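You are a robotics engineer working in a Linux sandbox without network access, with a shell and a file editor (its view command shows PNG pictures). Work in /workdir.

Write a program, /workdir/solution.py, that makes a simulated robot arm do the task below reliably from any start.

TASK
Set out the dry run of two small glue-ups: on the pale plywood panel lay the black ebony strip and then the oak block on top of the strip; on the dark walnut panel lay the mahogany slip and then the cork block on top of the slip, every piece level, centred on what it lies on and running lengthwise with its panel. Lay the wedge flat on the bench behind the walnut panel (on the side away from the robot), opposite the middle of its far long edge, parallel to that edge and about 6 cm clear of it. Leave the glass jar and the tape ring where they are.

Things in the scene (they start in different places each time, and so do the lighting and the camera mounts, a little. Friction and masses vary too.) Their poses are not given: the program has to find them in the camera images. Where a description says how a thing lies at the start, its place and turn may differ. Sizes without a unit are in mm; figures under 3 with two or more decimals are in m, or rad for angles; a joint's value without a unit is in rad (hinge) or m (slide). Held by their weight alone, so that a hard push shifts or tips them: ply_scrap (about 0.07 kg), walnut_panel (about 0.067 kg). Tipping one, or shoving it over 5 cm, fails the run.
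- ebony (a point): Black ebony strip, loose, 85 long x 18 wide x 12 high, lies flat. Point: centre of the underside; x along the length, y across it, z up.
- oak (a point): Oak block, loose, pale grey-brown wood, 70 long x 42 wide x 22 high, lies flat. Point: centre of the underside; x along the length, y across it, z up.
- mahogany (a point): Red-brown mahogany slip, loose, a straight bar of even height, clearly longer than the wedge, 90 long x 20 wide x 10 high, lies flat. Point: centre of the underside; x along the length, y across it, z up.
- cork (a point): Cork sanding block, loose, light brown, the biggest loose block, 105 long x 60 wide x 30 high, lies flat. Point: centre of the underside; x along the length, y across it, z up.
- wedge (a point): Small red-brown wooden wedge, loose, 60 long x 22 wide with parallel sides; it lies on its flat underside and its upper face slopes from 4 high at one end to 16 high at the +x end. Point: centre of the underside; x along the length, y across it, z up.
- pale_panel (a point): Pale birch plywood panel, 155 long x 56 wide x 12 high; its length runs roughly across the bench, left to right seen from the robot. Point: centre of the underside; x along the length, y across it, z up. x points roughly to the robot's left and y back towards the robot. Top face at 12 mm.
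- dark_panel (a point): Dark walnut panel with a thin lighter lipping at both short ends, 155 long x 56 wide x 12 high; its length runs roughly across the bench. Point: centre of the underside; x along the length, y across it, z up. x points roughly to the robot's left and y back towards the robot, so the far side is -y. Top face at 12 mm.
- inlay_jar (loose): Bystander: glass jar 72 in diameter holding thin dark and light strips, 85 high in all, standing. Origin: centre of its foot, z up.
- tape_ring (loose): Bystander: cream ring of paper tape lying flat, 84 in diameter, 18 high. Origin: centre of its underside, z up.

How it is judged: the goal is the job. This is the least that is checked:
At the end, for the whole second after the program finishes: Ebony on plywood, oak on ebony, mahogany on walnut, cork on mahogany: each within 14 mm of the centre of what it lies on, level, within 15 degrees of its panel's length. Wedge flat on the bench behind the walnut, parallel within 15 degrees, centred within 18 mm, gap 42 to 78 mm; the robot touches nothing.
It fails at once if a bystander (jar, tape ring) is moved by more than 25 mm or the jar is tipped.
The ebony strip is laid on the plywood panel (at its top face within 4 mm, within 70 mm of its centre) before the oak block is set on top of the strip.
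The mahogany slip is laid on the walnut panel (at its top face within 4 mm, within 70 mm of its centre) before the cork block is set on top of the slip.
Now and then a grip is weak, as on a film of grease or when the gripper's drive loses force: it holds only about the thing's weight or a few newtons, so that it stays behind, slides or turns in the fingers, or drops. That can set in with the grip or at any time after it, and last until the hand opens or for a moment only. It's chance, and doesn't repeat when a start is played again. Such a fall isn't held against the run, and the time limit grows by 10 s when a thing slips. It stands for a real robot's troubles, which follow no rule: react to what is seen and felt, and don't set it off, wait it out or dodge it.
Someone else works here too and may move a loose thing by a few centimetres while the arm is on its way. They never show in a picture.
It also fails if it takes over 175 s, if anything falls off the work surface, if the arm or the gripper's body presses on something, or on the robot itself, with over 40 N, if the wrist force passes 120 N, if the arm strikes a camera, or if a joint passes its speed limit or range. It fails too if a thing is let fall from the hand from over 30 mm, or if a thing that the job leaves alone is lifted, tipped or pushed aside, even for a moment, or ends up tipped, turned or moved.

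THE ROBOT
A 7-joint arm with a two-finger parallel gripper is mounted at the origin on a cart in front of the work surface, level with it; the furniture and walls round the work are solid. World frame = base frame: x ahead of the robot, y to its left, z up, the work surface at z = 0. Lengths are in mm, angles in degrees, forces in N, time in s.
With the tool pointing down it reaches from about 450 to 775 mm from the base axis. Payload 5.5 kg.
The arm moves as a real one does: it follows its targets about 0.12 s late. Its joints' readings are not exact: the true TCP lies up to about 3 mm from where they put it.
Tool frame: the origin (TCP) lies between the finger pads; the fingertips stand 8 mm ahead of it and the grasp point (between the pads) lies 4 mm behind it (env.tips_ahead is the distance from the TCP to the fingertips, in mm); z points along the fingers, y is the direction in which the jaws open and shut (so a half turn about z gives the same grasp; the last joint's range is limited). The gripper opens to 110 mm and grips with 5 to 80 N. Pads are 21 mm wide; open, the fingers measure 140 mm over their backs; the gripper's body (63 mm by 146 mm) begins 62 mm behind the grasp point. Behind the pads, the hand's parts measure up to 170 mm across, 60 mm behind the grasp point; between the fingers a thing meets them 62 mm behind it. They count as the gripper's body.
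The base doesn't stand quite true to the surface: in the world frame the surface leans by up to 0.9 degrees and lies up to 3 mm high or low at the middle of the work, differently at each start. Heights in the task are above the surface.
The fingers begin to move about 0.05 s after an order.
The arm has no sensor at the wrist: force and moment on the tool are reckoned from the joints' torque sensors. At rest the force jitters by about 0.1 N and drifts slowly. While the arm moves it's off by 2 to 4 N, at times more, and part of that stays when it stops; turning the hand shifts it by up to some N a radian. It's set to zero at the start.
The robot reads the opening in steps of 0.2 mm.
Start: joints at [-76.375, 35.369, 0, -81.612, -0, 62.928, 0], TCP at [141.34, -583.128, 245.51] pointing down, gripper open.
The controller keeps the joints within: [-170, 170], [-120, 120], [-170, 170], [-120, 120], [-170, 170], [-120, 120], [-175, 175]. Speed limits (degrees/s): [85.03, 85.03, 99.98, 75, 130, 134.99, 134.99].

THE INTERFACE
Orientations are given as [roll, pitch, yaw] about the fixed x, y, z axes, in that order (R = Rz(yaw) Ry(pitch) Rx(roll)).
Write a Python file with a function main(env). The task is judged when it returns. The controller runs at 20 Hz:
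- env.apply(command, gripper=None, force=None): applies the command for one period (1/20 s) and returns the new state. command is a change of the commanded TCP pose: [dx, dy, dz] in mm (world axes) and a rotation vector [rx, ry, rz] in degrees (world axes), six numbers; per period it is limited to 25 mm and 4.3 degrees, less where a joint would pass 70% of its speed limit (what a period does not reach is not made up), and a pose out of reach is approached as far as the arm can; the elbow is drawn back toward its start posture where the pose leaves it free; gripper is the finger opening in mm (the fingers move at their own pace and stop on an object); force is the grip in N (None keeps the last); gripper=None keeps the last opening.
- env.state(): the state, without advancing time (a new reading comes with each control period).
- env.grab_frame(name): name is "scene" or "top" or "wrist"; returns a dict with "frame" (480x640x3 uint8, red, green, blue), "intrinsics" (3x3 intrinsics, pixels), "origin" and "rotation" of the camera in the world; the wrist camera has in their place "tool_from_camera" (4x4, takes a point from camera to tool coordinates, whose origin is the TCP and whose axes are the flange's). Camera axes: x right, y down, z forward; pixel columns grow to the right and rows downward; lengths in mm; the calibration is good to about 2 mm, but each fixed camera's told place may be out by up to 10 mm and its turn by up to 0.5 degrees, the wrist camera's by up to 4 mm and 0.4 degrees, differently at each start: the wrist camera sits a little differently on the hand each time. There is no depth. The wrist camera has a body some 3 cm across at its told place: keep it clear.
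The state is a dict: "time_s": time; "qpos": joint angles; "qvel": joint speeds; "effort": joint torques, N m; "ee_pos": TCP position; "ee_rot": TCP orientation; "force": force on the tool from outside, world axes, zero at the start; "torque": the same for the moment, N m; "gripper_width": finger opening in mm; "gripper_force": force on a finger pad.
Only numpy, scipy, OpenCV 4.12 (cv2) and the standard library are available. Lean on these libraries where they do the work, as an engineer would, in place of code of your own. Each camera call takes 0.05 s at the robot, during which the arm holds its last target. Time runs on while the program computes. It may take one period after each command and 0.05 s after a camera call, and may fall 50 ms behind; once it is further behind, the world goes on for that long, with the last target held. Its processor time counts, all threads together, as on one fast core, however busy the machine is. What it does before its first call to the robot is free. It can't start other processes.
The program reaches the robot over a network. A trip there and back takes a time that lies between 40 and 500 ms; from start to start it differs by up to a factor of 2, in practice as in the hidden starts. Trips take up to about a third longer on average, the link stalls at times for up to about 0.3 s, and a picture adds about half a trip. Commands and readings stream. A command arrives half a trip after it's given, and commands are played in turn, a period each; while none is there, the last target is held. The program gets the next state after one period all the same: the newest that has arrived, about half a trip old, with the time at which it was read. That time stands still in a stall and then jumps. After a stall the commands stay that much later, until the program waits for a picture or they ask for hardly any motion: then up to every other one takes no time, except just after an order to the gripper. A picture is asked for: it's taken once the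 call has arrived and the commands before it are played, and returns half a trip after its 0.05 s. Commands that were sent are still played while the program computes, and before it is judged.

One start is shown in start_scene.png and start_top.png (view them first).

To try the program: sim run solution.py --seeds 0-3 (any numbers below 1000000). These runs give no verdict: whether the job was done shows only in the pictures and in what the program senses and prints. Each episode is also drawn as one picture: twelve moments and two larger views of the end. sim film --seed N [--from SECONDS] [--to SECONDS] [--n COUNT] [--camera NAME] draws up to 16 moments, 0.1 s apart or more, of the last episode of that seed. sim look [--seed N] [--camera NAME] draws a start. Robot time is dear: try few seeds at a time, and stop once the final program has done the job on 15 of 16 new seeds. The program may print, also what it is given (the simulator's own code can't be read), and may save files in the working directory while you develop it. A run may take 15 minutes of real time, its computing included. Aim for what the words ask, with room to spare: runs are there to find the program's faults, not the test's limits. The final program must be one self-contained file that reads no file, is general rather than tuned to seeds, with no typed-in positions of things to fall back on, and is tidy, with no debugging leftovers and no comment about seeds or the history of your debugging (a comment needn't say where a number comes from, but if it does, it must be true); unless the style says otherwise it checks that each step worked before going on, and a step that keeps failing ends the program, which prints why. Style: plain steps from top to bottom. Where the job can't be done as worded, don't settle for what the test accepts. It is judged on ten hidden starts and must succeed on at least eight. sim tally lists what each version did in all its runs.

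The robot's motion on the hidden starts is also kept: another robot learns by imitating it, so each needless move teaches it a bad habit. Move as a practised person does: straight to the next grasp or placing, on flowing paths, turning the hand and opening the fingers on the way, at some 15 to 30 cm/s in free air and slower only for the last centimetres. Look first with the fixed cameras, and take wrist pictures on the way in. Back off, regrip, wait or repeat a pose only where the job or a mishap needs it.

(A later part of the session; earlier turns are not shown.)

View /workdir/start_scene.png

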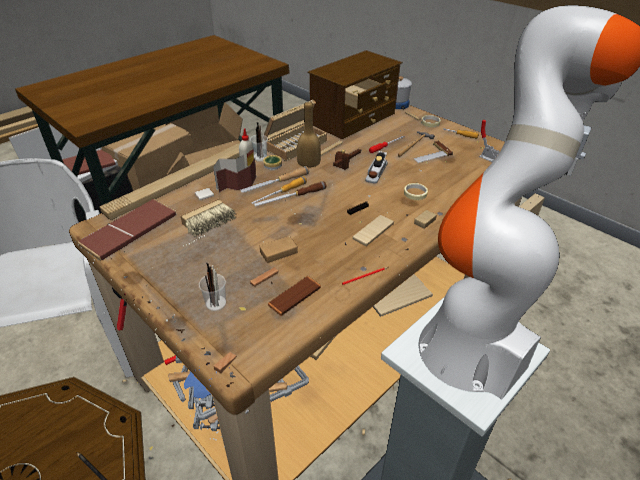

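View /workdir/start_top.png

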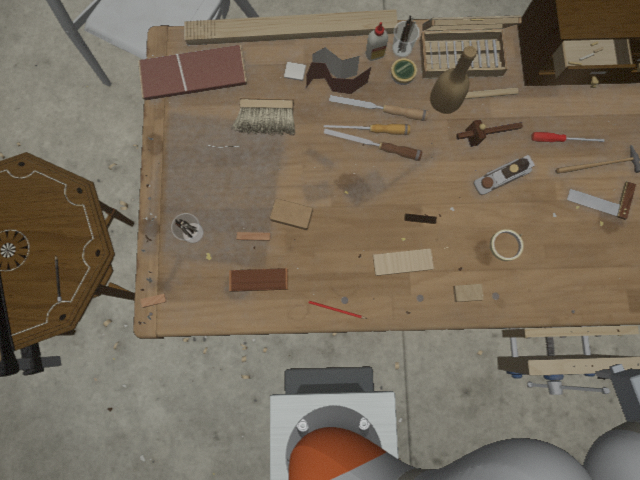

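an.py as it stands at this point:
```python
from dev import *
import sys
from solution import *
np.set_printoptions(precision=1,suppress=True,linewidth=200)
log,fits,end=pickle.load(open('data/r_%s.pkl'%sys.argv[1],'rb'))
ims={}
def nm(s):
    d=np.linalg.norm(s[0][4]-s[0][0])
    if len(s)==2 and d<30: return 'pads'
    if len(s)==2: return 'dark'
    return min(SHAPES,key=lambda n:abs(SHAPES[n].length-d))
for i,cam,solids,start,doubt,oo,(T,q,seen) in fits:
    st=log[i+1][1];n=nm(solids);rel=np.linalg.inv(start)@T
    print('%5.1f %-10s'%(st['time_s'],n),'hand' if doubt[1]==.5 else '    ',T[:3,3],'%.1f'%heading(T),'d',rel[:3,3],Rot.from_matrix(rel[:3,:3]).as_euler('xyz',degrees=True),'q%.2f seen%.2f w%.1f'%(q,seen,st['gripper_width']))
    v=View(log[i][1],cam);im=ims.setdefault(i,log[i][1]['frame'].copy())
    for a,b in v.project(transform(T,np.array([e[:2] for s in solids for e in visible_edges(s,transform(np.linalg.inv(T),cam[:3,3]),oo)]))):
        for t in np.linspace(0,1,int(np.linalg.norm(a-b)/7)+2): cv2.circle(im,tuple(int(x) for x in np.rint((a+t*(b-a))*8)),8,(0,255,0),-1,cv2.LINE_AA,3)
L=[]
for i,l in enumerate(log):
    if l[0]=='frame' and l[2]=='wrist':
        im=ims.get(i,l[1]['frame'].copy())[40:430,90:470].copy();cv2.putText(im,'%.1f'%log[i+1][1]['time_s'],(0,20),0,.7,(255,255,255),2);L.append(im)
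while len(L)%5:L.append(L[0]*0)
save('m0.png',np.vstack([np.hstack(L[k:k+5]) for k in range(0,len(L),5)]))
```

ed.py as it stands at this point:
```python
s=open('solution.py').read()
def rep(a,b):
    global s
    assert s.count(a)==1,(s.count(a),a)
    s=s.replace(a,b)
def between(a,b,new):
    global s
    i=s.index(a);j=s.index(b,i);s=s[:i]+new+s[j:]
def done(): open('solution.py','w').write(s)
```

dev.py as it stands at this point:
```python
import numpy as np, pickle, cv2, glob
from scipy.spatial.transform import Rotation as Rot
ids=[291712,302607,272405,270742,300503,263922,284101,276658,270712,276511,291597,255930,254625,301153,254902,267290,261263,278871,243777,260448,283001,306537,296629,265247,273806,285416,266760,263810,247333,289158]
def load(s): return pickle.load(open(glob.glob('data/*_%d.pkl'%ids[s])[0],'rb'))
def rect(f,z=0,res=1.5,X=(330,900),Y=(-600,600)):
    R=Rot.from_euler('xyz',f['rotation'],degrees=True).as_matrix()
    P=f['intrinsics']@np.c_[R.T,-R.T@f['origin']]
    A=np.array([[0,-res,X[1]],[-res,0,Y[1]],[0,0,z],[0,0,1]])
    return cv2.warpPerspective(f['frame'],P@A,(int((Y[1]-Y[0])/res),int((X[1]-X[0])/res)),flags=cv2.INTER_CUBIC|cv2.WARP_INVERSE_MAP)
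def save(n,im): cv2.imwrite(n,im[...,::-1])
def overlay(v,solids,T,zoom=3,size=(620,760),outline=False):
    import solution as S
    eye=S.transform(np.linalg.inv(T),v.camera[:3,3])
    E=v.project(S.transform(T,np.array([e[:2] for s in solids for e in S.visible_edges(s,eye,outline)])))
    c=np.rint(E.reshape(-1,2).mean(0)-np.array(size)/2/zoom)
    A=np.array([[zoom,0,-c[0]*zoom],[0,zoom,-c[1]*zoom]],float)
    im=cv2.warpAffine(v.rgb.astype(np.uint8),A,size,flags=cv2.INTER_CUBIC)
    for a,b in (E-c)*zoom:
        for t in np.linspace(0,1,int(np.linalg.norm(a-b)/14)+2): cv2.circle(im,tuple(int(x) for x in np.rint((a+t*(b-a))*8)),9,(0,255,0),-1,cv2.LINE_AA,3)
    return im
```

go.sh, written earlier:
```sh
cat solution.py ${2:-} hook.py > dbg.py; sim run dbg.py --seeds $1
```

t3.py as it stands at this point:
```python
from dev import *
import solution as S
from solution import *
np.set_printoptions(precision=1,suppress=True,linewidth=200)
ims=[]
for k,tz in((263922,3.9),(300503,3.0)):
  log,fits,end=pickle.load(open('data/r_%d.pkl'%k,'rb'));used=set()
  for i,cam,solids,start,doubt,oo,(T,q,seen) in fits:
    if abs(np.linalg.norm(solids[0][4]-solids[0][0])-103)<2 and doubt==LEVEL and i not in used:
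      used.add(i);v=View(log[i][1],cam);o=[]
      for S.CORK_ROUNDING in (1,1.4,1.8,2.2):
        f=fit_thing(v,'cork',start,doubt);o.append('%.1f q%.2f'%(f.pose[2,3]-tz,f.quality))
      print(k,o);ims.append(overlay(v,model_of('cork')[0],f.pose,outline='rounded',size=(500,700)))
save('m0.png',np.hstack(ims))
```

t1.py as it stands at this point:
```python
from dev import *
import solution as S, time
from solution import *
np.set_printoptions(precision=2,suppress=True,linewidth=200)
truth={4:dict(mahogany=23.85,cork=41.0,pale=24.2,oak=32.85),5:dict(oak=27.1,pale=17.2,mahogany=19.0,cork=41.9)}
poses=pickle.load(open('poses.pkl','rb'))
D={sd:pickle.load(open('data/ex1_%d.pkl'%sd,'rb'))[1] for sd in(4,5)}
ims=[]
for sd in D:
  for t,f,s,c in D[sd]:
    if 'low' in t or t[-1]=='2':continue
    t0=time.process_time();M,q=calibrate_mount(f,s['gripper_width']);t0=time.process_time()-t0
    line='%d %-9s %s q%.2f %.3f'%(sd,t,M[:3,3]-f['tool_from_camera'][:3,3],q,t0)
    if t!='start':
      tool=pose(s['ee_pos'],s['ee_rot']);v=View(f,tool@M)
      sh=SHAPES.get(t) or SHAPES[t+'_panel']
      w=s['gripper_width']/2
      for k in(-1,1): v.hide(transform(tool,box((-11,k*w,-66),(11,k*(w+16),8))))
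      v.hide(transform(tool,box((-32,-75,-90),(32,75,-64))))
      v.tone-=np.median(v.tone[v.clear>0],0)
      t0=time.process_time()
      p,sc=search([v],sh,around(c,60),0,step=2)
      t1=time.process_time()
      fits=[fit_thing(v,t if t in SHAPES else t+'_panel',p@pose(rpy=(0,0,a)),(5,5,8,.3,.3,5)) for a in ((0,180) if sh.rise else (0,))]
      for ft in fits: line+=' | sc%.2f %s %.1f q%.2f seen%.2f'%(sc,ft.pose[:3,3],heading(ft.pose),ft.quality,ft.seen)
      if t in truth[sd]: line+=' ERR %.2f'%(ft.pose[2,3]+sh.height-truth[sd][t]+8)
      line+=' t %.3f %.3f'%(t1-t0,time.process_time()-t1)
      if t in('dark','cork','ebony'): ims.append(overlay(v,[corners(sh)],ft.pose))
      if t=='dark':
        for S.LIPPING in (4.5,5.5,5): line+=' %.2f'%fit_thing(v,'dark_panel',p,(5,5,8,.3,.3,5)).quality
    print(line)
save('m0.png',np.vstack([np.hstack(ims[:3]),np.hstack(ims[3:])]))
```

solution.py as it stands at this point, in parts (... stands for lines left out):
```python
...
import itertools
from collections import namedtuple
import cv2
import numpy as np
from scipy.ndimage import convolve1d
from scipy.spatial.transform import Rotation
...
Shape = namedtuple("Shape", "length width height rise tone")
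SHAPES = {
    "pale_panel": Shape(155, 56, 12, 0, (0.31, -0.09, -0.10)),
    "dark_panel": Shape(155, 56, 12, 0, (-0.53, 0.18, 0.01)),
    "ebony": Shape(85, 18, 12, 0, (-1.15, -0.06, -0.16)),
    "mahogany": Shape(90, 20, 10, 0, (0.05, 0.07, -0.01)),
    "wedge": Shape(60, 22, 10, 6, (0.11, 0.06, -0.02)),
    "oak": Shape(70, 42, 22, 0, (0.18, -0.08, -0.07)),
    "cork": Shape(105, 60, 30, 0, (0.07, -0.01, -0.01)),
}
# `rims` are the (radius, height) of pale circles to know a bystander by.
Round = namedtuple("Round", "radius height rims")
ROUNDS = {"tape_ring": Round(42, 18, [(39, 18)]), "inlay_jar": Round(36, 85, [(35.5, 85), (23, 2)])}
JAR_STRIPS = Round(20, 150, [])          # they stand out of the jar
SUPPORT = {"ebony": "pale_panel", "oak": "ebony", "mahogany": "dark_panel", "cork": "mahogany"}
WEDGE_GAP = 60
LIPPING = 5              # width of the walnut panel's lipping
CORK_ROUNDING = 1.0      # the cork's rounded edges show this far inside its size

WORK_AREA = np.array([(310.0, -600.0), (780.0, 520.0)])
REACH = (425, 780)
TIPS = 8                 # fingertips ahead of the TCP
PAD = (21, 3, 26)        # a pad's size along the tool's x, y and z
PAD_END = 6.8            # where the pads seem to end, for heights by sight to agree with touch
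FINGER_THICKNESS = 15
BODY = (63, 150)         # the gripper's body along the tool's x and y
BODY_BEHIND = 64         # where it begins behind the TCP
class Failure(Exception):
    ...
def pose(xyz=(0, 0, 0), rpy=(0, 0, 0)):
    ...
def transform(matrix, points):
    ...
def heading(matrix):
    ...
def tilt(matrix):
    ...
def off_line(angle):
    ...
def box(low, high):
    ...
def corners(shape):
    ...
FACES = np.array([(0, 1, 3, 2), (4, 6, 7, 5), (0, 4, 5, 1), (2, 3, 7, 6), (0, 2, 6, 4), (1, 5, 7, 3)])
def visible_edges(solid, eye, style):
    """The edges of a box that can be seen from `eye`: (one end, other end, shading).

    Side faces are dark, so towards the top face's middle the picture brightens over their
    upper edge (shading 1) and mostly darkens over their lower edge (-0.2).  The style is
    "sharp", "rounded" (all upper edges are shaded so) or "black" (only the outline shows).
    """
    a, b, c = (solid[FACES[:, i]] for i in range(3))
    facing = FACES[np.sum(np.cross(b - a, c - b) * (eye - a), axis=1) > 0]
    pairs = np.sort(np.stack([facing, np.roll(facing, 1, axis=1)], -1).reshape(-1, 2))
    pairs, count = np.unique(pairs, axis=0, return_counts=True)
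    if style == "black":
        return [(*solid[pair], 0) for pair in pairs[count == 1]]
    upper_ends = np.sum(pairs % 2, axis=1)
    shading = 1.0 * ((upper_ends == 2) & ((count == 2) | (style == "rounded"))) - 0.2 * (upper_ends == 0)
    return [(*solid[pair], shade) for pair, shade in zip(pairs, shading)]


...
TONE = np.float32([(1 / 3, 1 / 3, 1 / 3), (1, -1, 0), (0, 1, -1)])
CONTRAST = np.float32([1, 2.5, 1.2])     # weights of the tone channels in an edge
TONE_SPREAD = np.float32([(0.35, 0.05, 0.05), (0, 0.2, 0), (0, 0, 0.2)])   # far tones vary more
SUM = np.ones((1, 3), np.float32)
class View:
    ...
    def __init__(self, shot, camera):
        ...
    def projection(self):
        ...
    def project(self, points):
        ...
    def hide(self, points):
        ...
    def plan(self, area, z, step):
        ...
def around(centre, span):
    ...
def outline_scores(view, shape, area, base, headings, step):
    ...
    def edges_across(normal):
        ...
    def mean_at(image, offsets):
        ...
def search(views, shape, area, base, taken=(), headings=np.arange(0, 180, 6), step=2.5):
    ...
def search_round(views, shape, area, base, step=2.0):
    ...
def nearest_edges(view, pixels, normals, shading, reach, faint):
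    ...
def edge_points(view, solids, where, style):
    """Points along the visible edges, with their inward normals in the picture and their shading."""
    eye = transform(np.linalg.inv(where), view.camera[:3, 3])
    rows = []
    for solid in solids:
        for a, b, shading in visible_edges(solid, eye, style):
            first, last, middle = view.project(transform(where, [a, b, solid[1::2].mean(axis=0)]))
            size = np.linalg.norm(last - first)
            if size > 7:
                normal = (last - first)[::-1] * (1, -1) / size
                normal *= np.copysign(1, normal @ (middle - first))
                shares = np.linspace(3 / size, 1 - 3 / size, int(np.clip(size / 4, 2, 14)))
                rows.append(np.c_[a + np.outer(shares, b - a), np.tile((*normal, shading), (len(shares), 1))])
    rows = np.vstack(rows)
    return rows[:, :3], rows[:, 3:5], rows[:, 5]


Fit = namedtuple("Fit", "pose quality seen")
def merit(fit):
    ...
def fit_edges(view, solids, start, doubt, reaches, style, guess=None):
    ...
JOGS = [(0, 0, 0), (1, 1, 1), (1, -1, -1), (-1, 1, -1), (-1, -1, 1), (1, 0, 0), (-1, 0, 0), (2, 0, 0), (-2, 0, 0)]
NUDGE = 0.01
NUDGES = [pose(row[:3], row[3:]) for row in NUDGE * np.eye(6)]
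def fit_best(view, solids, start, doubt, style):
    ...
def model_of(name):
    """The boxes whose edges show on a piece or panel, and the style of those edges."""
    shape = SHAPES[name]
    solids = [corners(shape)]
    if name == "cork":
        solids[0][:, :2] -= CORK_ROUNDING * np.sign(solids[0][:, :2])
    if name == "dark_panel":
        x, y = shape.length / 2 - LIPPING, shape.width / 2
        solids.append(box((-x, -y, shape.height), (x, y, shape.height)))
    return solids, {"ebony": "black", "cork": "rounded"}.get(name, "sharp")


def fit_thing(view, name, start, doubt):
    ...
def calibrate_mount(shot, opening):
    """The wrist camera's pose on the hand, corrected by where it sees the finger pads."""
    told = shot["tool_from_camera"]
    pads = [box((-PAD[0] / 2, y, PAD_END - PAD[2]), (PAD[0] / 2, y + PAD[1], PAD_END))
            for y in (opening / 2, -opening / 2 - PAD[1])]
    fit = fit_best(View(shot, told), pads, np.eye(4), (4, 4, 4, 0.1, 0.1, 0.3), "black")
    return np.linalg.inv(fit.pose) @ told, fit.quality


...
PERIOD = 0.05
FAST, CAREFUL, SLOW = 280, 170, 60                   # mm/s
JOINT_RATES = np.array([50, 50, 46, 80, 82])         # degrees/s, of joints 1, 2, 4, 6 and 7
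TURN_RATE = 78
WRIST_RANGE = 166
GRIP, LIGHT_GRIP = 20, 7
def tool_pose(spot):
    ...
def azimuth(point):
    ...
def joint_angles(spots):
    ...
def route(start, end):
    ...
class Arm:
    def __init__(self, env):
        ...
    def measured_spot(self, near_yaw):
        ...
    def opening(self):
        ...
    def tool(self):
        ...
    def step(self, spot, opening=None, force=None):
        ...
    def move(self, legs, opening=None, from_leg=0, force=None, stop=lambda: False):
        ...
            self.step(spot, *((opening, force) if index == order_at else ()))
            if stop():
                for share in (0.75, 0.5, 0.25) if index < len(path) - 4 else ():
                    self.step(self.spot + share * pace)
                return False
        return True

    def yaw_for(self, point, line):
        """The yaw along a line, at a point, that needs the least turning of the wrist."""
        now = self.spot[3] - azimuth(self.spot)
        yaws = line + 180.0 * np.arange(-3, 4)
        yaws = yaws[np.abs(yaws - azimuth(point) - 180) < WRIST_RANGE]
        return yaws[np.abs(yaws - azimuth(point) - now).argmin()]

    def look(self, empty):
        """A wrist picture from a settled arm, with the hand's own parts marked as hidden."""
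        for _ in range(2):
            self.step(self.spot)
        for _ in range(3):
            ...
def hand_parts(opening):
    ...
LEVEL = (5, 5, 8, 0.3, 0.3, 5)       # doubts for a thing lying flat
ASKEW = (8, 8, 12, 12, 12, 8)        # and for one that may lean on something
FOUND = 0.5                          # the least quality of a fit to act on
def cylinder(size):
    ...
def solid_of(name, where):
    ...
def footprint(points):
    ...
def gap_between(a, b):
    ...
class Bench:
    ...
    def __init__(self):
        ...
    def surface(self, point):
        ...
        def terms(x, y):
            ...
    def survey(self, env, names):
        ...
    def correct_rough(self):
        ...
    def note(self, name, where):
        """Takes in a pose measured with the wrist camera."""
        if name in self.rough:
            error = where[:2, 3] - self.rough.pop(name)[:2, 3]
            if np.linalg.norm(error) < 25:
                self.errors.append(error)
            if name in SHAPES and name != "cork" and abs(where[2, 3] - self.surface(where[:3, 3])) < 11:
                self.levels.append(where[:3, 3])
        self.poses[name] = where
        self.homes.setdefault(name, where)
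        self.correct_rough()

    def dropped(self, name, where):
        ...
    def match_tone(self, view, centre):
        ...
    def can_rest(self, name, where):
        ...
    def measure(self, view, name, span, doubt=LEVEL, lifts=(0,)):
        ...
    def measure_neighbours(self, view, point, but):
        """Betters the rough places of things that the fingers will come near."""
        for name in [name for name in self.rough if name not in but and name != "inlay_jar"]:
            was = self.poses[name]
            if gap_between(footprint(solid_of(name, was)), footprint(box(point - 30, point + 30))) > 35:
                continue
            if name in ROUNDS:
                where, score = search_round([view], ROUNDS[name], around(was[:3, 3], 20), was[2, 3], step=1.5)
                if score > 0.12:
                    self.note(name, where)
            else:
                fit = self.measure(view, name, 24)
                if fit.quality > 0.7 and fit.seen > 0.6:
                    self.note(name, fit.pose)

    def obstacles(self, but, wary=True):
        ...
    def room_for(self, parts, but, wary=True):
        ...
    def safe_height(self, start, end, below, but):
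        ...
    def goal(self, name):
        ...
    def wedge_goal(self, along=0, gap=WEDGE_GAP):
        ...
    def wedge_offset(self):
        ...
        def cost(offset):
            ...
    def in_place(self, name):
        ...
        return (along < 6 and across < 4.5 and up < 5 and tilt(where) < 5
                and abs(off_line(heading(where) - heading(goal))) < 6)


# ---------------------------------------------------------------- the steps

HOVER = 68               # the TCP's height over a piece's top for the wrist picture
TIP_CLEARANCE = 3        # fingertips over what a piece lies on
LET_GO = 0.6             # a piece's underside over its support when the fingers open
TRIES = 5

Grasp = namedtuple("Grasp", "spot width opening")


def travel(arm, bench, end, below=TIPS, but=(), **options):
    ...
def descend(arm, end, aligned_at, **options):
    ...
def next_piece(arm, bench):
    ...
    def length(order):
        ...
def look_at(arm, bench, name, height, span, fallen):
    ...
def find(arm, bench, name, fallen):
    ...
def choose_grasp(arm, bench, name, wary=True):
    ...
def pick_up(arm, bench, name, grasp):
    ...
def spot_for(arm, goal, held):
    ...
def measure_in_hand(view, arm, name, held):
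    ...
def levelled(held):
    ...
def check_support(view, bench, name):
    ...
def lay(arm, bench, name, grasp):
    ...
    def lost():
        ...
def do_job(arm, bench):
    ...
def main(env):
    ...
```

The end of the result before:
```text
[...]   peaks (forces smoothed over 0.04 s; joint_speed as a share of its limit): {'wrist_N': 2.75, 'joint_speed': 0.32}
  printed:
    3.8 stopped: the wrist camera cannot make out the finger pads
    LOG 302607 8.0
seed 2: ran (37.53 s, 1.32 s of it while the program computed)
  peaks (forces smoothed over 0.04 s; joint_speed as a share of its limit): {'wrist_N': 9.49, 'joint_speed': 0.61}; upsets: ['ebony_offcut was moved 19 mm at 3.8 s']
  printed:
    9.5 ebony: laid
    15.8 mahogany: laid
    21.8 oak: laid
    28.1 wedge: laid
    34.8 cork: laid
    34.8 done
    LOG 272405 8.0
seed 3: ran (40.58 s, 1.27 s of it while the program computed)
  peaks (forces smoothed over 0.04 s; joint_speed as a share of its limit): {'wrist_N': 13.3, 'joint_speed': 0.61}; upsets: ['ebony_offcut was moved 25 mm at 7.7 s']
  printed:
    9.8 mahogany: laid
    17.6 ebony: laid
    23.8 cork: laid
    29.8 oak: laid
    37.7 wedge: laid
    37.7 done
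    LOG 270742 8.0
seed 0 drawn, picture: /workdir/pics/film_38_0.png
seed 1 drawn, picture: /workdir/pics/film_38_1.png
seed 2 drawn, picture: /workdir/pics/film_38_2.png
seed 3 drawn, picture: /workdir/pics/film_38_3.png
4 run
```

```bash
cd /workdir; python3 an.py 302607; cp m0.png m1.png; python3 an.py 272405;python3 an.py 270742; python3 an.py 291712; cat > fz.py <<'E'
import pickle,numpy as np,sys
np.set_printoptions(precision=1,suppress=True,linewidth=200)
log=pickle.load(open('data/r_%s.pkl'%sys.argv[1],'rb'))[0]
for l in log:
  if l[0] in('apply','state') and (np.linalg.norm(l[1]['force'])>12 if len(sys.argv)<3 else float(sys.argv[2])<l[1]['time_s']<float(sys.argv[3])): s=l[1];print('%.2f'%s['time_s'],s['ee_pos'],s['force'],'%.1f %.1f'%(s['gripper_width'],s['gripper_force']),*l[2:])
E
python3 fz.py 291712
```

View /workdir/m1.png

View /workdir/m0.png

```text
  3.8 pads            [-0.3  1.3  2.8] 0.1 d [-0.3  1.3  2.8] [-0.  -0.   0.1] q0.37 seen1.00 w58.1
  4.7 pads            [ 2.9 -0.5  0.7] 0.1 d [ 2.9 -0.5  0.7] [ 0.  -0.   0.1] q0.95 seen1.00 w55.9
  4.7 ebony           [ 721.4 -116.6    0.1] 88.1 d [ 0.4 -2.4  0.1] [-0.1 -0.  -1.9] q0.97 seen1.00 w55.9
  8.2 ebony      hand [511.3 198.1  78.6] 77.9 d [-0.3 -0.   0. ] [-0.   0.   0.1] q0.97 seen0.40 w17.9
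  8.2 ebony      hand [511.5 198.4  77.6] 78.1 d [0.  0.1 1. ] [-0.   0.8 -0. ] q0.99 seen0.40 w17.9
  8.2 pale_panel      [489.7 207.8   1.4] 79.3 d [-0.6 -0.3  1.4] [ 0.   0.1 -0.7] q0.91 seen0.63 w17.9
  9.5 ebony           [489.9 207.9  13.4] 79.1 d [ 0.2 -0.2 -0. ] [-0.5 -0.1 -0.1] q0.99 seen0.62 w28.8
 10.8 mahogany        [386.7 284.8   4.4] 68.5 d [-1.5  0.3  2.7] [ 0.  -0.1 -1.5] q0.89 seen1.00 w58.1
 14.5 mahogany   hand [ 485.2 -176.5   79.8] 77.8 d [-0.4 -0.4  0. ] [0.  0.  0.2] q0.89 seen0.51 w19.8
 14.5 mahogany   hand [ 485.6 -176.    78.4] 77.9 d [ 0.1 -0.1  1.4] [0.  1.5 0.1] q0.94 seen0.50 w19.8
 14.5 dark            [ 488.9 -177.8   -1.7] 78.3 d [-4.1  1.8 -3. ] [-0.  -0.   3.3] q0.86 seen0.62 w19.8
 15.8 mahogany        [ 489.4 -177.1   10.3] 78.1 d [ 0.8 -0.3  0. ] [ 0.3 -0.7  0. ] q0.89 seen0.70 w31.0
 17.4 oak             [577.7 -14.3   0.4] 124.2 d [-1.3  0.4 -0. ] [ 0.  -0.2 -0.8] q0.91 seen1.00 w80.1
 20.5 oak        hand [490.6 212.3  94. ] 79.1 d [-0.4 -0.2  0. ] [-0.  0.  0.] q0.87 seen0.56 w41.9
 20.5 oak        hand [490.7 212.5  94.2] 79.1 d [-0.3 -0.1 -0.2] [-0.   0.8  0.1] q0.91 seen0.55 w41.9
 20.5 ebony           [489.5 208.4  13.4] 79.1 d [ 0.4  0.5 -0. ] [-0. -0. -0.] q0.99 seen0.39 w41.9
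 21.8 oak             [489.9 208.7  25.7] 78.8 d [ 0.5 -0.3  0.3] [-0.9 -0.9 -0.2] q0.88 seen0.63 w53.0
 23.7 wedge           [701.3 102.7   4.2] 44.8 d [-3.1  0.2  2.5] [-0.  -0.  -0.2] q0.85 seen1.00 w60.0
 23.7 wedge           [702.1 103.    0.3] -136.4 d [ 2.3  0.1 -1.5] [ 0.1  0.  -1.4] q0.55 seen1.00 w60.0
 26.8 wedge      hand [ 585.6 -198.2   65.1] 78.3 d [-0.5 -0.1  0. ] [0. 0. 0.] q0.91 seen0.45 w21.8
 26.8 wedge      hand [ 585.8 -197.9   64.2] 78.3 d [-0.1 -0.   1. ] [-0.   1.3 -0. ] q0.93 seen0.45 w21.8
 28.1 wedge           [ 586.2 -197.1   -1.4] 78.7 d [ 0.8 -0.2  0.1] [ 0.1 -0.3  0.4] q0.88 seen0.68 w32.9
 30.2 cork            [ 487.2 -485.2   -4.1] 67.0 d [-0.6 -0.8  1.5] [0. 0. 2.] q0.85 seen1.00 w98.0
 33.5 cork       hand [ 493.9 -153.9   96.9] 78.0 d [ 1.1 -0.3  0. ] [0.  0.  0.1] q0.85 seen0.59 w59.8
 33.5 cork       hand [ 494.  -153.8   96. ] 77.9 d [ 1.3 -0.2  0.9] [-0.   0.1  0.2] q0.88 seen0.59 w59.8
 33.5 mahogany        [ 489.3 -176.5   10.3] 78.2 d [ 0.5  0.2 -0. ] [-0.   0.   0.1] q0.82 seen0.42 w59.8
 34.8 cork            [ 489.2 -176.4   20.1] 77.9 d [ 0.1  0.1 -0.2] [ 0.2 -0.1 -0.1] q0.87 seen0.64 w70.9
  4.8 pads            [-0.1  0.  -1.1] -0.1 d [-0.1  0.  -1.1] [-0.  -0.  -0.1] q0.97 seen1.00 w58.1
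  4.8 mahogany        [ 605.  -161.1   -0.6] 51.7 d [ 1.3 -0.2 -0.6] [-0.1 -0.   1.7] q0.86 seen1.00 w58.1
  4.8 pale_panel      [532.  -72.9  -2.6] 91.7 d [-2.7  1.  -2.2] [ 0.  -0.   0.7] q0.94 seen0.53 w58.1
  8.4 mahogany   hand [469.9 201.5  78.3] -96.0 d [ 0.4  0.1 -0. ] [ 0. -0. -0.] q0.94 seen0.51 w19.8
  8.4 mahogany   hand [470.  201.7  79. ] -96.0 d [ 0.2 -0.  -0.7] [ 0. -0.  0.] q0.95 seen0.51 w19.8
  8.4 dark            [472.  205.2  -1.9] 80.9 d [ 1.6 -1.7 -1.6] [ 0.  -0.   0.9] q0.80 seen0.56 w19.8
  9.8 mahogany        [472.  205.2  10.3] 80.9 d [ 0.  -0.1  0.1] [-1.2 -0.1 -0. ] q0.96 seen0.66 w31.0
 11.9 ebony           [468.3 413.7  -1.1] 82.7 d [-1.9  1.6  1.2] [ 0.   0.  -2.3] q0.98 seen1.00 w55.9
 16.3 ebony      hand [533.8 -73.4  77.6] -84.0 d [ 0.9  0.2 -0. ] [ 0. -0. -0.] q0.98 seen0.39 w17.9
 16.3 ebony      hand [533.9 -73.2  78.1] -84.0 d [ 0.8  0.1 -0.5] [ 0.  -0.3  0. ] q0.99 seen0.39 w17.9
 16.3 pale_panel      [532.8 -73.3  -2. ] 91.6 d [-0.8 -0.8 -1. ] [0.  0.1 1.6] q0.86 seen0.64 w17.9
 17.6 ebony           [532.8 -73.1  10. ] 91.6 d [ 0.2  0.  -0. ] [-0.1 -0.   0. ] q0.99 seen0.60 w29.0
 19.3 cork            [674.8 -42.2   0.7] 100.8 d [-0.1 -0.9  1.4] [-0.1  0.2  0.8] q0.77 seen1.00 w98.0
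 22.5 cork       hand [468.6 182.8  96.9] -99.3 d [ 0.2 -0.1  0. ] [ 0.  -0.   0.2] q0.76 seen0.59 w59.8
 22.5 cork       hand [468.7 183.3  97.1] -99.2 d [-0.3 -0.1 -0.2] [0. 2. 0.] q0.83 seen0.57 w59.8
 22.5 mahogany        [471.9 205.9  10.3] 80.9 d [0.7 0.2 0. ] [-0. -0. -0.] q0.85 seen0.42 w59.8
 23.8 cork            [471.9 205.6  20.2] 80.7 d [-0.3  0.  -0.1] [-0.1  1.6 -0. ] q0.80 seen0.64 w70.9
 25.4 oak             [603.5 186.9   0.4] 85.6 d [ 1.6 -1.   1.3] [-0.1  0.1  0.6] q0.89 seen1.00 w80.1
 28.5 oak        hand [533.3 -77.4  90.5] -88.3 d [-0.6 -0.4  0. ] [-0.   0.  -0.1] q0.85 seen0.55 w41.9
 28.5 oak        hand [533.1 -78.   89.1] -88.3 d [-0.1 -0.2  1.5] [-0.   0.4 -0. ] q0.92 seen0.55 w41.9
 28.5 ebony           [532.6 -73.5  10. ] 91.6 d [-0.4  0.2 -0. ] [ 0.  0. -0.] q0.99 seen0.36 w41.9
 29.8 oak             [532.2 -74.5  22.3] 91.3 d [-1.   0.4  0.3] [ 0.   0.2 -0.4] q0.88 seen0.64 w53.0
 32.0 wedge           [ 370.7 -342.9   -3.7] 75.0 d [-2.1  0.7  0.1] [-0.1  0.  -0. ] q0.91 seen1.00 w60.0
 32.0 wedge           [ 368.2 -347.8  -25.2] -104.7 d [  7.4  -1.8 -21.3] [0.  0.  0.3] q0.58 seen1.00 w60.0
 36.4 wedge      hand [569.9 190.1  66.1] -99.3 d [-0.7 -0.1 -0. ] [0.  0.  0.1] q0.93 seen0.51 w21.8
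 36.4 wedge      hand [570.  190.3  66.6] -99.3 d [-0.8 -0.1 -0.4] [0.  0.3 0.2] q0.94 seen0.51 w21.8
 37.7 wedge           [569.4 188.7  -0.1] 80.4 d [-0.8  0.2  0.4] [-0.3 -0.2 -0.4] q0.86 seen0.77 w32.9
  3.6 pads            [ 2.1 -1.2 -1.1] -0.1 d [ 2.1 -1.2 -1.1] [-0.  -0.  -0.1] q0.97 seen1.00 w55.9
  3.6 ebony           [ 437.5 -354.3   -3.8] 92.3 d [ 3.7  0.5 -3.8] [0.  0.  2.3] q0.97 seen1.00 w55.9
  7.7 ebony      hand [557.2 177.9  78.1] 77.8 d [-1.9  0.1 -0. ] [ 0.  -0.   0.2] q0.96 seen0.43 w17.9
  7.7 ebony      hand [557.1 177.6  78.9] 77.8 d [-2.1  0.1 -0.8] [0.  0.3 0.2] q0.97 seen0.43 w17.9
  7.7 pale_panel      [548.9 179.1   4.5] 77.4 d [-0.3 -1.5  5. ] [-0.  -0.1 -2.6] q0.86 seen0.64 w17.9
  9.1 ebony           [549.1 178.5  16.5] 76.6 d [-0.6 -0.4 -0.1] [-0.7 -0.1 -0.6] q0.99 seen0.64 w29.0
 10.9 mahogany        [718.   41.6   5.5] 59.2 d [-1.7 -0.7  2.9] [-0.1 -0.1 -0.8] q0.84 seen1.00 w58.1
 14.6 mahogany   hand [ 363.8 -222.8   75.8] 95.8 d [-0.4 -0.2  0. ] [0.  0.  0.2] q0.86 seen0.51 w19.8
 14.6 mahogany   hand [ 364.  -222.3   74.5] 95.9 d [0.1 0.  1.3] [-0.   1.1  0.1] q0.91 seen0.50 w19.8
 14.6 dark            [ 366.3 -224.8    1.8] 95.3 d [-0.2  1.7  4.7] [-0.  -0.   0.3] q0.82 seen0.62 w19.8
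 15.9 mahogany        [ 366.9 -224.    13.6] 95.0 d [ 0.7 -0.6 -0.2] [-1.6 -0.7 -0.2] q0.91 seen0.69 w31.0
 18.2 wedge           [ 691.9 -106.8    5.2] 117.1 d [-1.8  1.2  2.9] [-0.1 -0.   2.1] q0.84 seen1.00 w60.0
 18.2 wedge           [ 693.2 -109.     2.4] -64.3 d [ 4.4 -0.9  0.1] [0.1 0.  0.7] q0.55 seen1.00 w60.0
 21.2 wedge      hand [ 464.9 -215.6   67.1] 95.3 d [-0. -0.  0.] [-0.  0. -0.] q0.90 seen0.45 w21.8
 21.2 wedge      hand [ 465.  -215.4   66.7] 95.4 d [0.2 0.  0.4] [-0.   2.  -0.1] q0.93 seen0.44 w21.8
 22.5 wedge           [ 465.5 -214.4    0.7] 94.9 d [ 1.1 -0.7  0.2] [-1.4 -0.1 -0.5] q0.90 seen0.68 w32.9
 25.2 oak             [657.9 201.7   5.5] 115.6 d [ 1.1 -0.5 -1.1] [ 0.  -0.2  0.6] q0.88 seen1.00 w80.1
 28.1 oak        hand [550.1 182.9  97.1] 76.7 d [-0.4 -0.2  0. ] [-0.  0. -0.] q0.85 seen0.56 w41.9
 28.1 oak        hand [550.3 183.1  97. ] 76.7 d [-0.2 -0.   0. ] [-0.   0.9 -0.1] q0.91 seen0.55 w41.9
 28.1 ebony           [548.9 178.3  16.5] 76.6 d [-0.2  0.2 -0. ] [-0.  -0.  -0.1] q0.99 seen0.39 w41.9
 29.6 oak             [549.4 178.6  28.8] 76.5 d [ 0.3 -0.4  0.3] [-1.  -0.7 -0.1] q0.89 seen0.64 w53.0
 31.4 cork            [459.6 340.8   6.6] 84.8 d [-0.9  0.7  0.9] [ 0.  -0.1 -0.2] q0.73 seen1.00 w98.0
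 35.5 cork       hand [ 364.7 -202.1  100.2] 94.9 d [-0.5 -0.2  0. ] [0.  0.  0.1] q0.76 seen0.58 w59.8
 35.5 cork       hand [ 364.8 -201.8   98.8] 94.8 d [-0.2 -0.1  1.4] [0.  0.1 0.2] q0.78 seen0.58 w59.8
 35.5 mahogany        [ 367.1 -224.7   13.6] 95.0 d [-0.7 -0.2 -0. ] [-0.  0.  0.] q0.85 seen0.42 w59.8
 36.9 cork            [ 366.9 -224.2   23.3] 95.0 d [ 0.5  0.2 -0.3] [ 0.5 -2.2  0.1] q0.81 seen0.67 w70.9
4.77 [ 437.4 -354.2    8.6] [-13.2  10.   57.3] 33.9 29.2 [0. 0. 0. 0. 0. 0.] 0 20
4.83 [ 437.5 -354.2    8.6] [-17.1  12.9  64.8] 33.9 32.5 [0.  0.  0.3 0.  0.  0. ] None None
4.88 [ 438.6 -354.3    8.6] [21.4  5.8 29.5] 29.3 15.0 [0.  0.  1.4 0.  0.  0. ] None None
4.92 [ 439.2 -354.6    8.6] [ 6.5  1.4 41. ] 17.9 43.1 [0.  0.  3.2 0.  0.  0. ] None None
4.97 [ 439.1 -354.7    8.6] [ 6.1  6.2 43.3] 17.9 52.2 [ 0.   0.   5.3  0.  -0.  -0. ] None None
5.03 [ 439.1 -354.7    8.6] [ 5.9  6.3 43.3] 17.9 52.3 [ 0.1  0.6  6.8  0.   0.  -0. ] None None
5.07 [ 439.1 -354.7    8.6] [ 6.8  5.4 38.5] 17.9 50.6 [ 0.6  2.5  6.8 -0.   0.  -0.1] None None
5.12 [ 439.  -354.7    8.8] [10.7  0.   8.3] 17.9 22.7 [ 1.2  5.4  5.5  0.   0.  -0.1] None None
```

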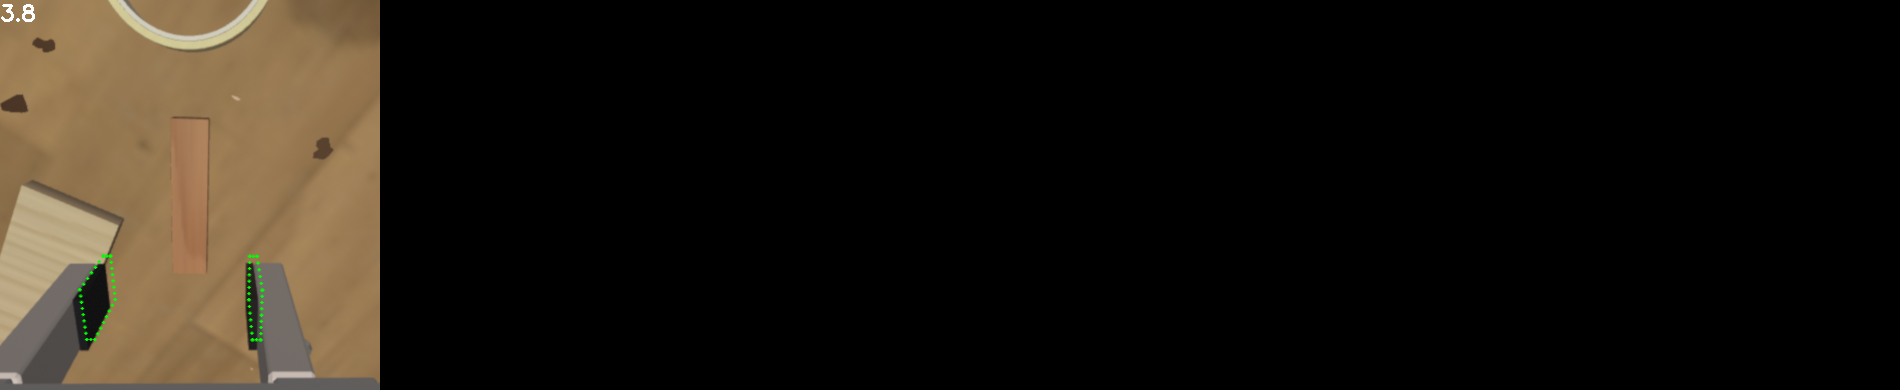

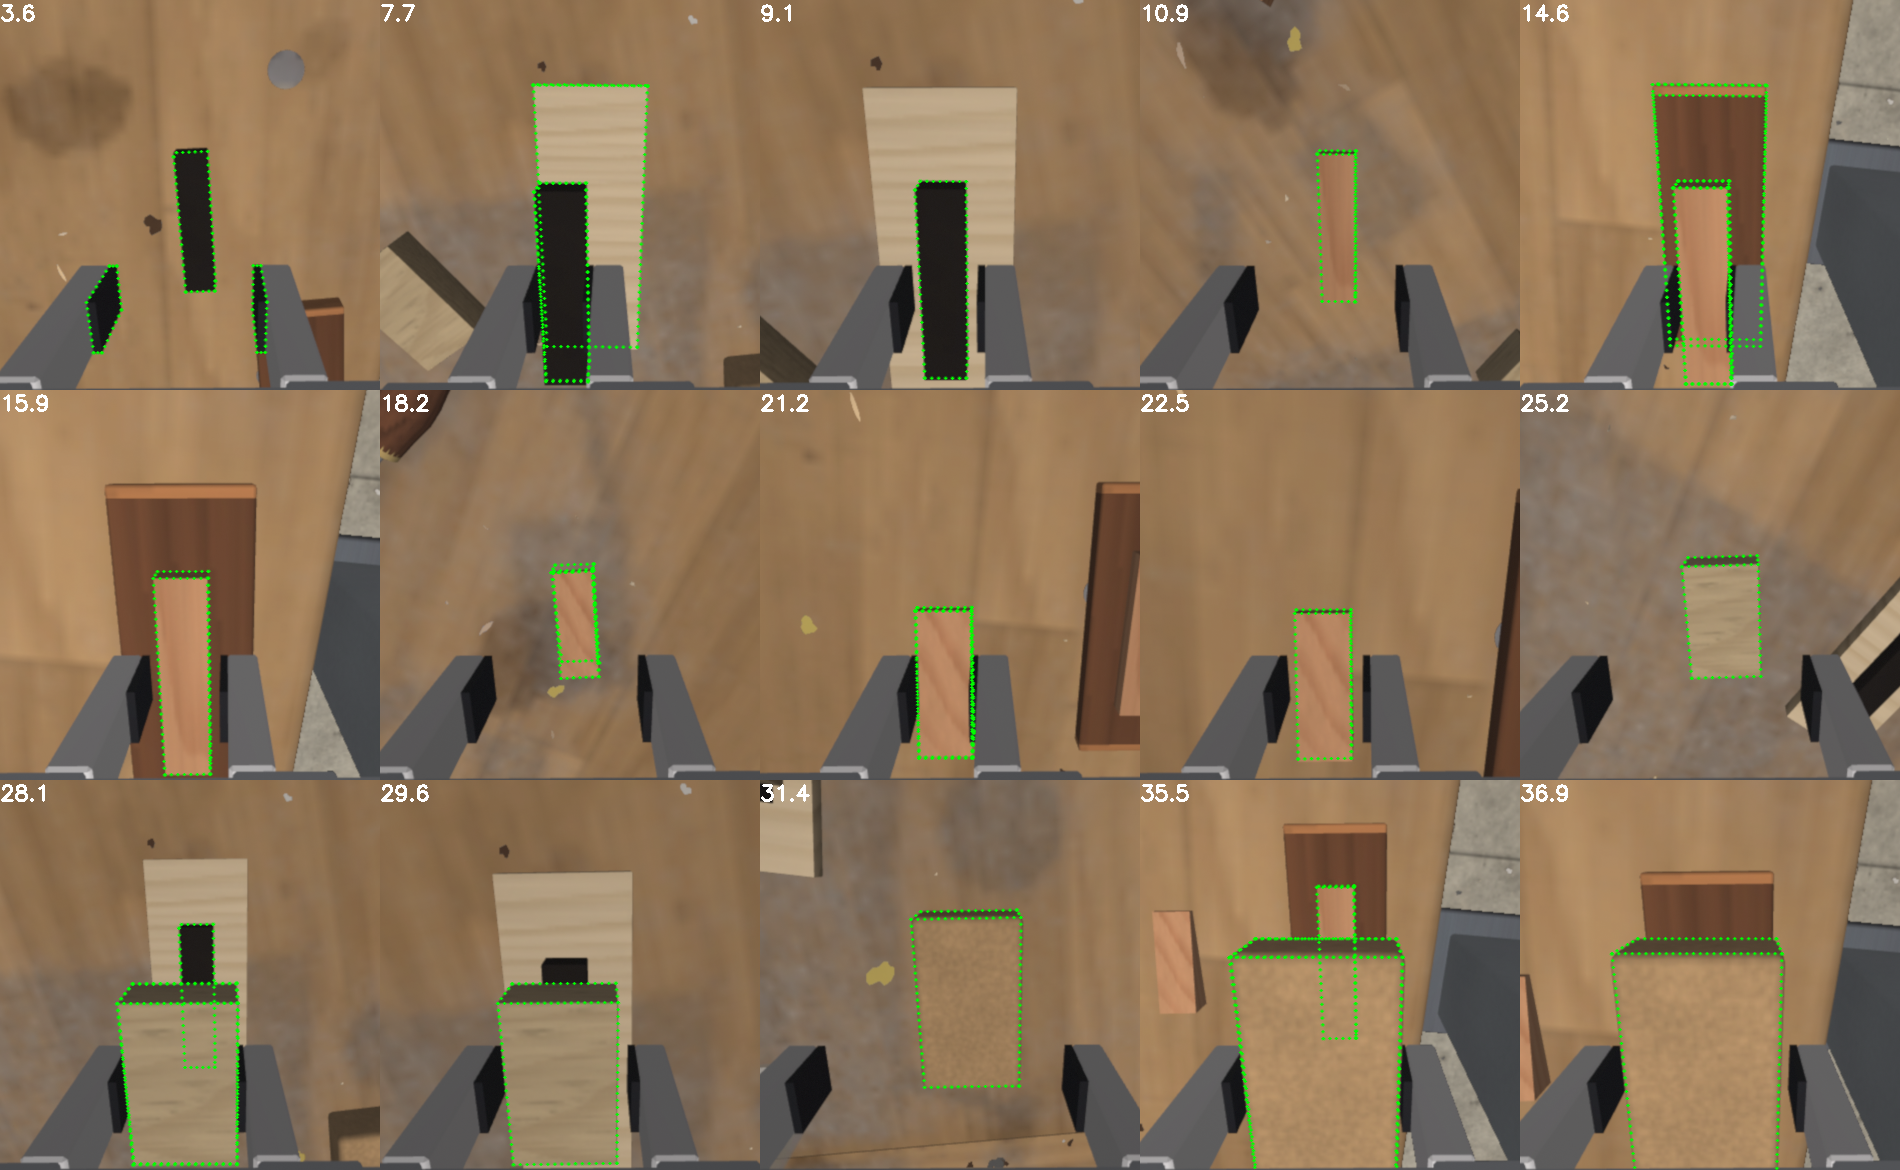

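```bash
cd /workdir; python3 - <<'E'
from ed import *
rep("[(*solid[pair], 0) for pair in pairs[count == 1]]","[(*solid[pair], -1) for pair in pairs[count == 1]]")
rep("        for a, b, shading in visible_edges(solid, eye, style):\n            first, last, middle = view.project(transform(where, [a, b, solid[1::2].mean(axis=0)]))",
"        inside = (solid if style == \"black\" else solid[1::2]).mean(axis=0)\n        for a, b, shading in visible_edges(solid, eye, style):\n            first, last, middle = view.project(transform(where, [a, b, inside]))")
rep('''    fit = fit_best(View(shot, told), pads, np.eye(4), (4, 4, 4, 0.1, 0.1, 0.3), "black")
''','''    view, doubt = View(shot, told), (4, 4, 4, 0.1, 0.1, 0.3)
    starts = [pose((x, y, 0)) for x in (-6, -3, 0, 3, 6) for y in (-3, 0, 3)]
    rough = max((fit_edges(view, pads, np.eye(4), doubt, (6, 3), "black", start) for start in starts), key=merit)
    fit = fit_edges(view, pads, np.eye(4), doubt, (3, 2, 2), "black", rough.pose)
''')
between("    def yaw_for","    def look",'''    def yaw_for(self, point, line):
        """The yaw along a line that the wrist can reach at a point with the least turning."""
        yaws = line + 180.0 * np.arange(-3, 4)
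        yaws = yaws[np.abs(yaws - azimuth(point) - 180) < WRIST_RANGE]
        return yaws[np.abs(yaws - self.spot[3]).argmin()]

''')
rep("fit = self.measure(view, name, 24)","fit = self.measure(view, name, 44)")
done()
E
cat > t3.py <<'E'
from dev import *
import solution as S
from solution import *
np.set_printoptions(precision=2,suppress=True,linewidth=200)
ims=[]
for k in (291712,302607,272405,270742,263922,300503):
  log,fits,end=pickle.load(open('data/r_%d.pkl'%k,'rb'));used=set()
  i=[i for i,l in enumerate(log) if l[0]=='frame' and l[2]=='wrist'][0]
  M,q=calibrate_mount(log[i][1],log[i+1][1]['gripper_width']);print(k,M[:3,3]-log[i][1]['tool_from_camera'][:3,3],'%.2f'%q)
  R={}
  for i,cam,solids,start,doubt,oo,(T,q,seen) in fits:
    if doubt!=LEVEL: continue
    d=np.linalg.norm(solids[0][4]-solids[0][0]);n='dark_panel' if len(solids)==2 else min(SHAPES,key=lambda n:abs(SHAPES[n].length-d))
    v=View(log[i][1],cam);st=log[i+1][1]
    for part in hand_parts(st['gripper_width']): v.hide(transform(pose(st['ee_pos'],st['ee_rot']),part))
    f=fit_thing(v,n,start,doubt) if 'panel' not in n else Fit(T,q,seen)
    if (n not in R or f.quality>R[n][0].quality): R[n]=(f,v)
  good=[R[n][0].pose[:3,3] for n in('pale_panel','dark_panel','ebony','oak','cork') if n in R]
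  if len(good)<5: continue
  good=np.array(good);c=np.linalg.lstsq(np.c_[good[:,:2],np.ones(5)],good[:,2],rcond=None)[0]
  print('   ',*['%s %.1f q%.2f'%(n[:4],f.pose[2,3]-c@[*f.pose[:2,3],1],f.quality) for n,(f,v) in sorted(R.items())])
  for n in('mahogany','wedge'):
    f,v=R[n];ims.append(overlay(v,model_of(n)[0],f.pose,zoom=6,outline='sharp',size=(250,1000)))
save('m0.png',np.hstack(ims[:8]))
for k,t,p in((272405,3.8,(721,-117)),(270742,7.7,(468,414))):
  log=pickle.load(open('data/r_%d.pkl'%k,'rb'))[0];s=min((l[1] for l in log if l[0]=='apply'),key=lambda s:abs(s['time_s']-t));print(s['ee_pos']-[*p,0])
E
python3 t3.py
```

View /workdir/m0.png

```text
291712 [-2.11  1.05  1.09] 0.97
    cork 0.1 q0.73 dark 0.2 q0.82 ebon -0.1 q0.96 maho 1.7 q0.84 oak 0.3 q0.88 pale -0.5 q0.86 wedg 2.7 q0.84
302607 [-1.83 -2.99  0.14] 0.97
272405 [-2.98  0.5  -0.72] 0.95
    cork 0.0 q0.85 dark -0.1 q0.86 ebon -0.1 q0.97 maho 2.8 q0.89 oak 0.2 q0.91 pale -0.1 q0.91 wedg 2.4 q0.85
270742 [ 0.13 -0.14  1.14] 0.97
    cork 0.1 q0.77 dark 0.2 q0.80 ebon -0.1 q0.98 maho 0.9 q0.86 oak -0.1 q0.89 pale -0.1 q0.94 wedg 3.7 q0.91
263922 [ 2.71  0.95 -2.18] 0.97
    cork 0.5 q0.69 dark -0.5 q0.84 ebon -0.2 q0.96 maho 2.3 q0.86 oak 0.8 q0.86 pale -0.6 q0.93 wedg 2.7 q0.82
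300503 [ 0.3  -0.28 -3.7 ] 0.97
    cork -0.3 q0.66 dark -0.0 q0.92 ebon -0.2 q0.98 maho -0.5 q0.92 oak 0.3 q0.82 pale 0.3 q0.93 wedg 1.8 q0.91
[-140.15  -96.42  117.5 ]
[  40.84 -315.9    72.67]
```

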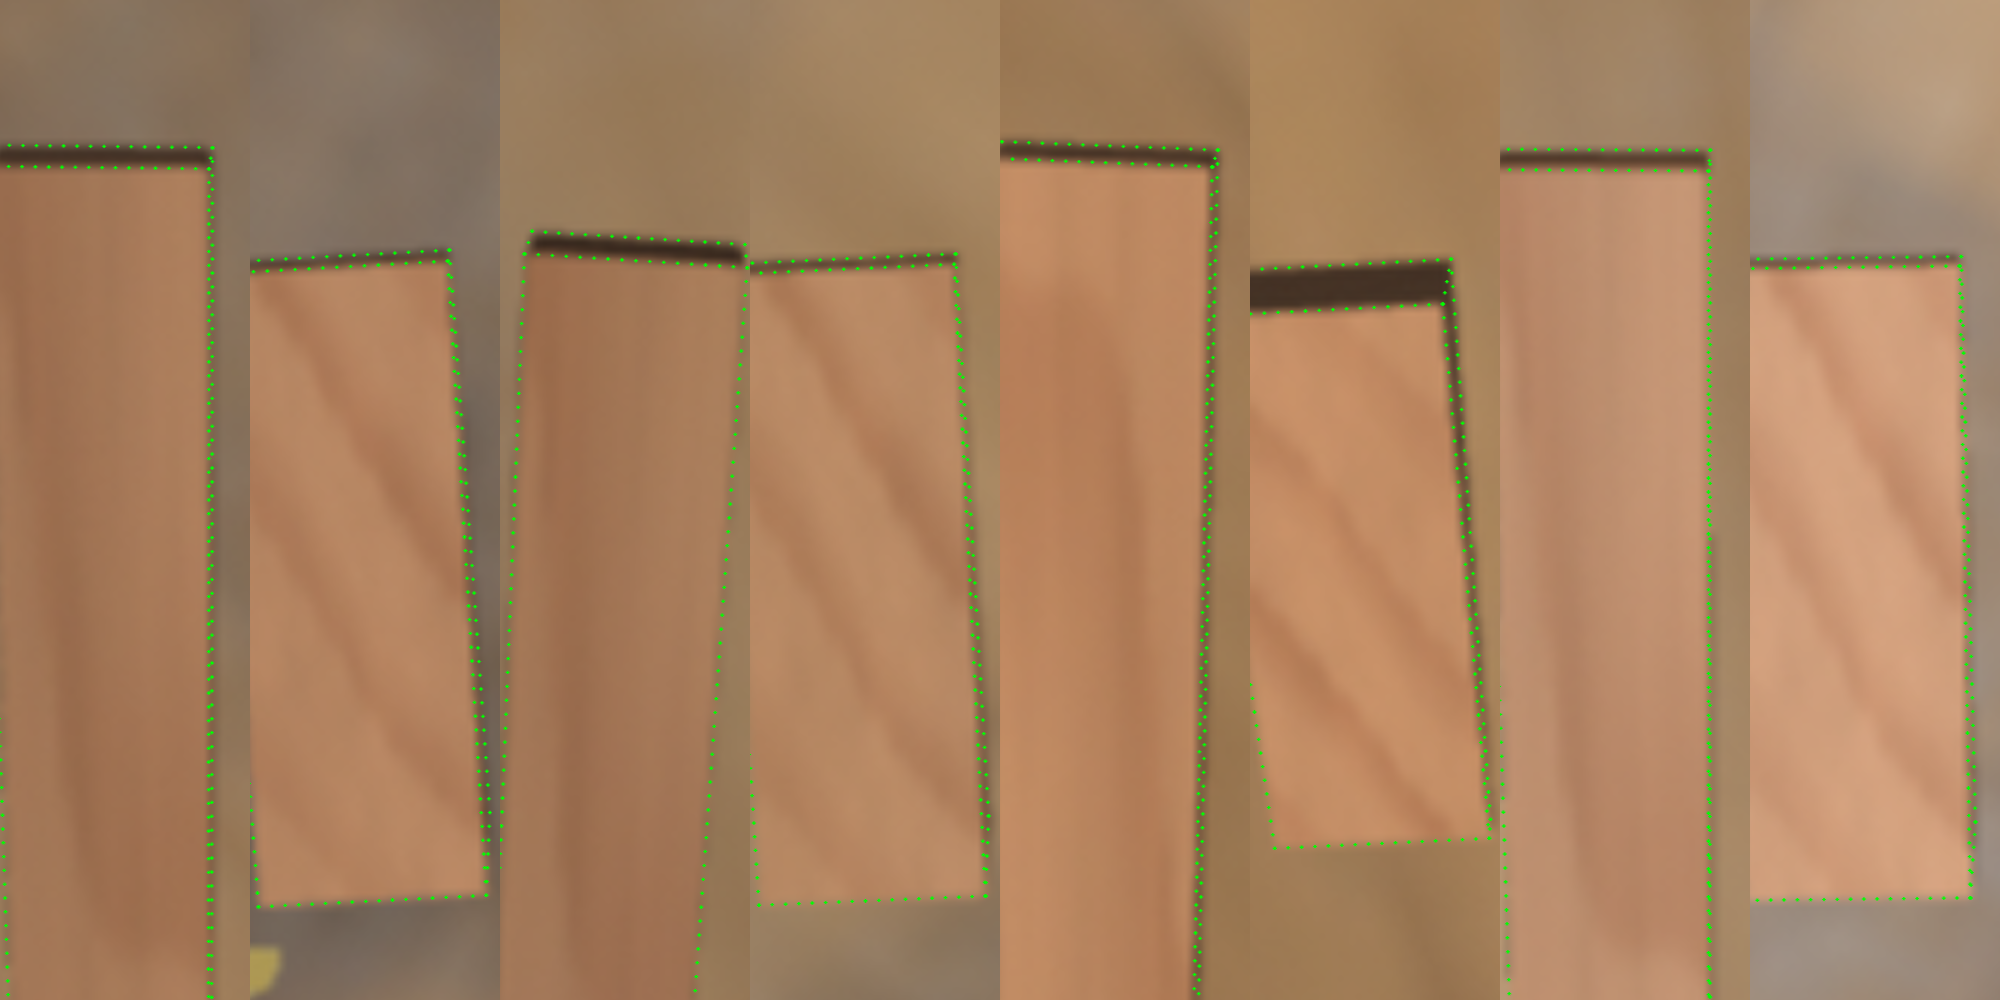

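```bash
cd /workdir; python3 - <<'E'
from ed import *
between("CORK_ROUNDING =","\n\nWORK_AREA",'INSET = {"cork": 1.0, "mahogany": -0.2, "wedge": -0.3}   # how far inside its size a piece\'s edges show')
rep('''    if name == "cork":
        solids[0][:, :2] -= CORK_ROUNDING * np.sign(solids[0][:, :2])
''','''    solids[0][:, :2] -= INSET.get(name, 0) * np.sign(solids[0][:, :2])
''')
rep(' and name != "cork" and abs(',' and abs(')
rep("TIP_CLEARANCE = 3 ","TIP_CLEARANCE = 3.3 ")
done()
E
for s in 1 15 18; do bash go.sh $s; done
```

```text
seed 1: ran (36.39 s, 1.55 s of it while the program computed)
  peaks (forces smoothed over 0.04 s; joint_speed as a share of its limit): {'wrist_N': 5.52, 'joint_speed': 0.61}
  printed:
    8.9 mahogany: laid
    14.6 wedge: laid
    20.1 ebony: laid
    26.6 cork: laid
    33.7 oak: laid
    33.7 done
    LOG 302607 8.0
seed 1 drawn, picture: /workdir/pics/film_39_1.png
1 run
seed 15: ran (35.53 s, 1.54 s of it while the program computed)
  peaks (forces smoothed over 0.04 s; joint_speed as a share of its limit): {'wrist_N': 11.25, 'joint_speed': 0.54}
  printed:
    8.6 ebony: laid
    13.6 oak: laid
    19.7 mahogany: laid
    27.2 wedge: laid
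    32.9 cork: laid
    33.0 a bystander is in the wedge's way: it lies 9 mm off the middle, 45 mm clear
    33.0 done
    LOG 267290 8.0
seed 15 drawn, picture: /workdir/pics/film_40_15.png
1 run
seed 18: ran (34.22 s, 1.51 s of it while the program computed)
  peaks (forces smoothed over 0.04 s; joint_speed as a share of its limit): {'wrist_N': 59.43, 'joint_speed': 0.61}; upsets: ['ebony_offcut was moved 35 mm at 2.8 s']
  printed:
    7.8 ebony: laid
    13.1 mahogany: laid
    20.6 cork: laid
    25.9 wedge: laid
    31.6 oak: laid
    31.6 done
    LOG 243777 8.0
seed 18 drawn, picture: /workdir/pics/film_41_18.png
1 run
```

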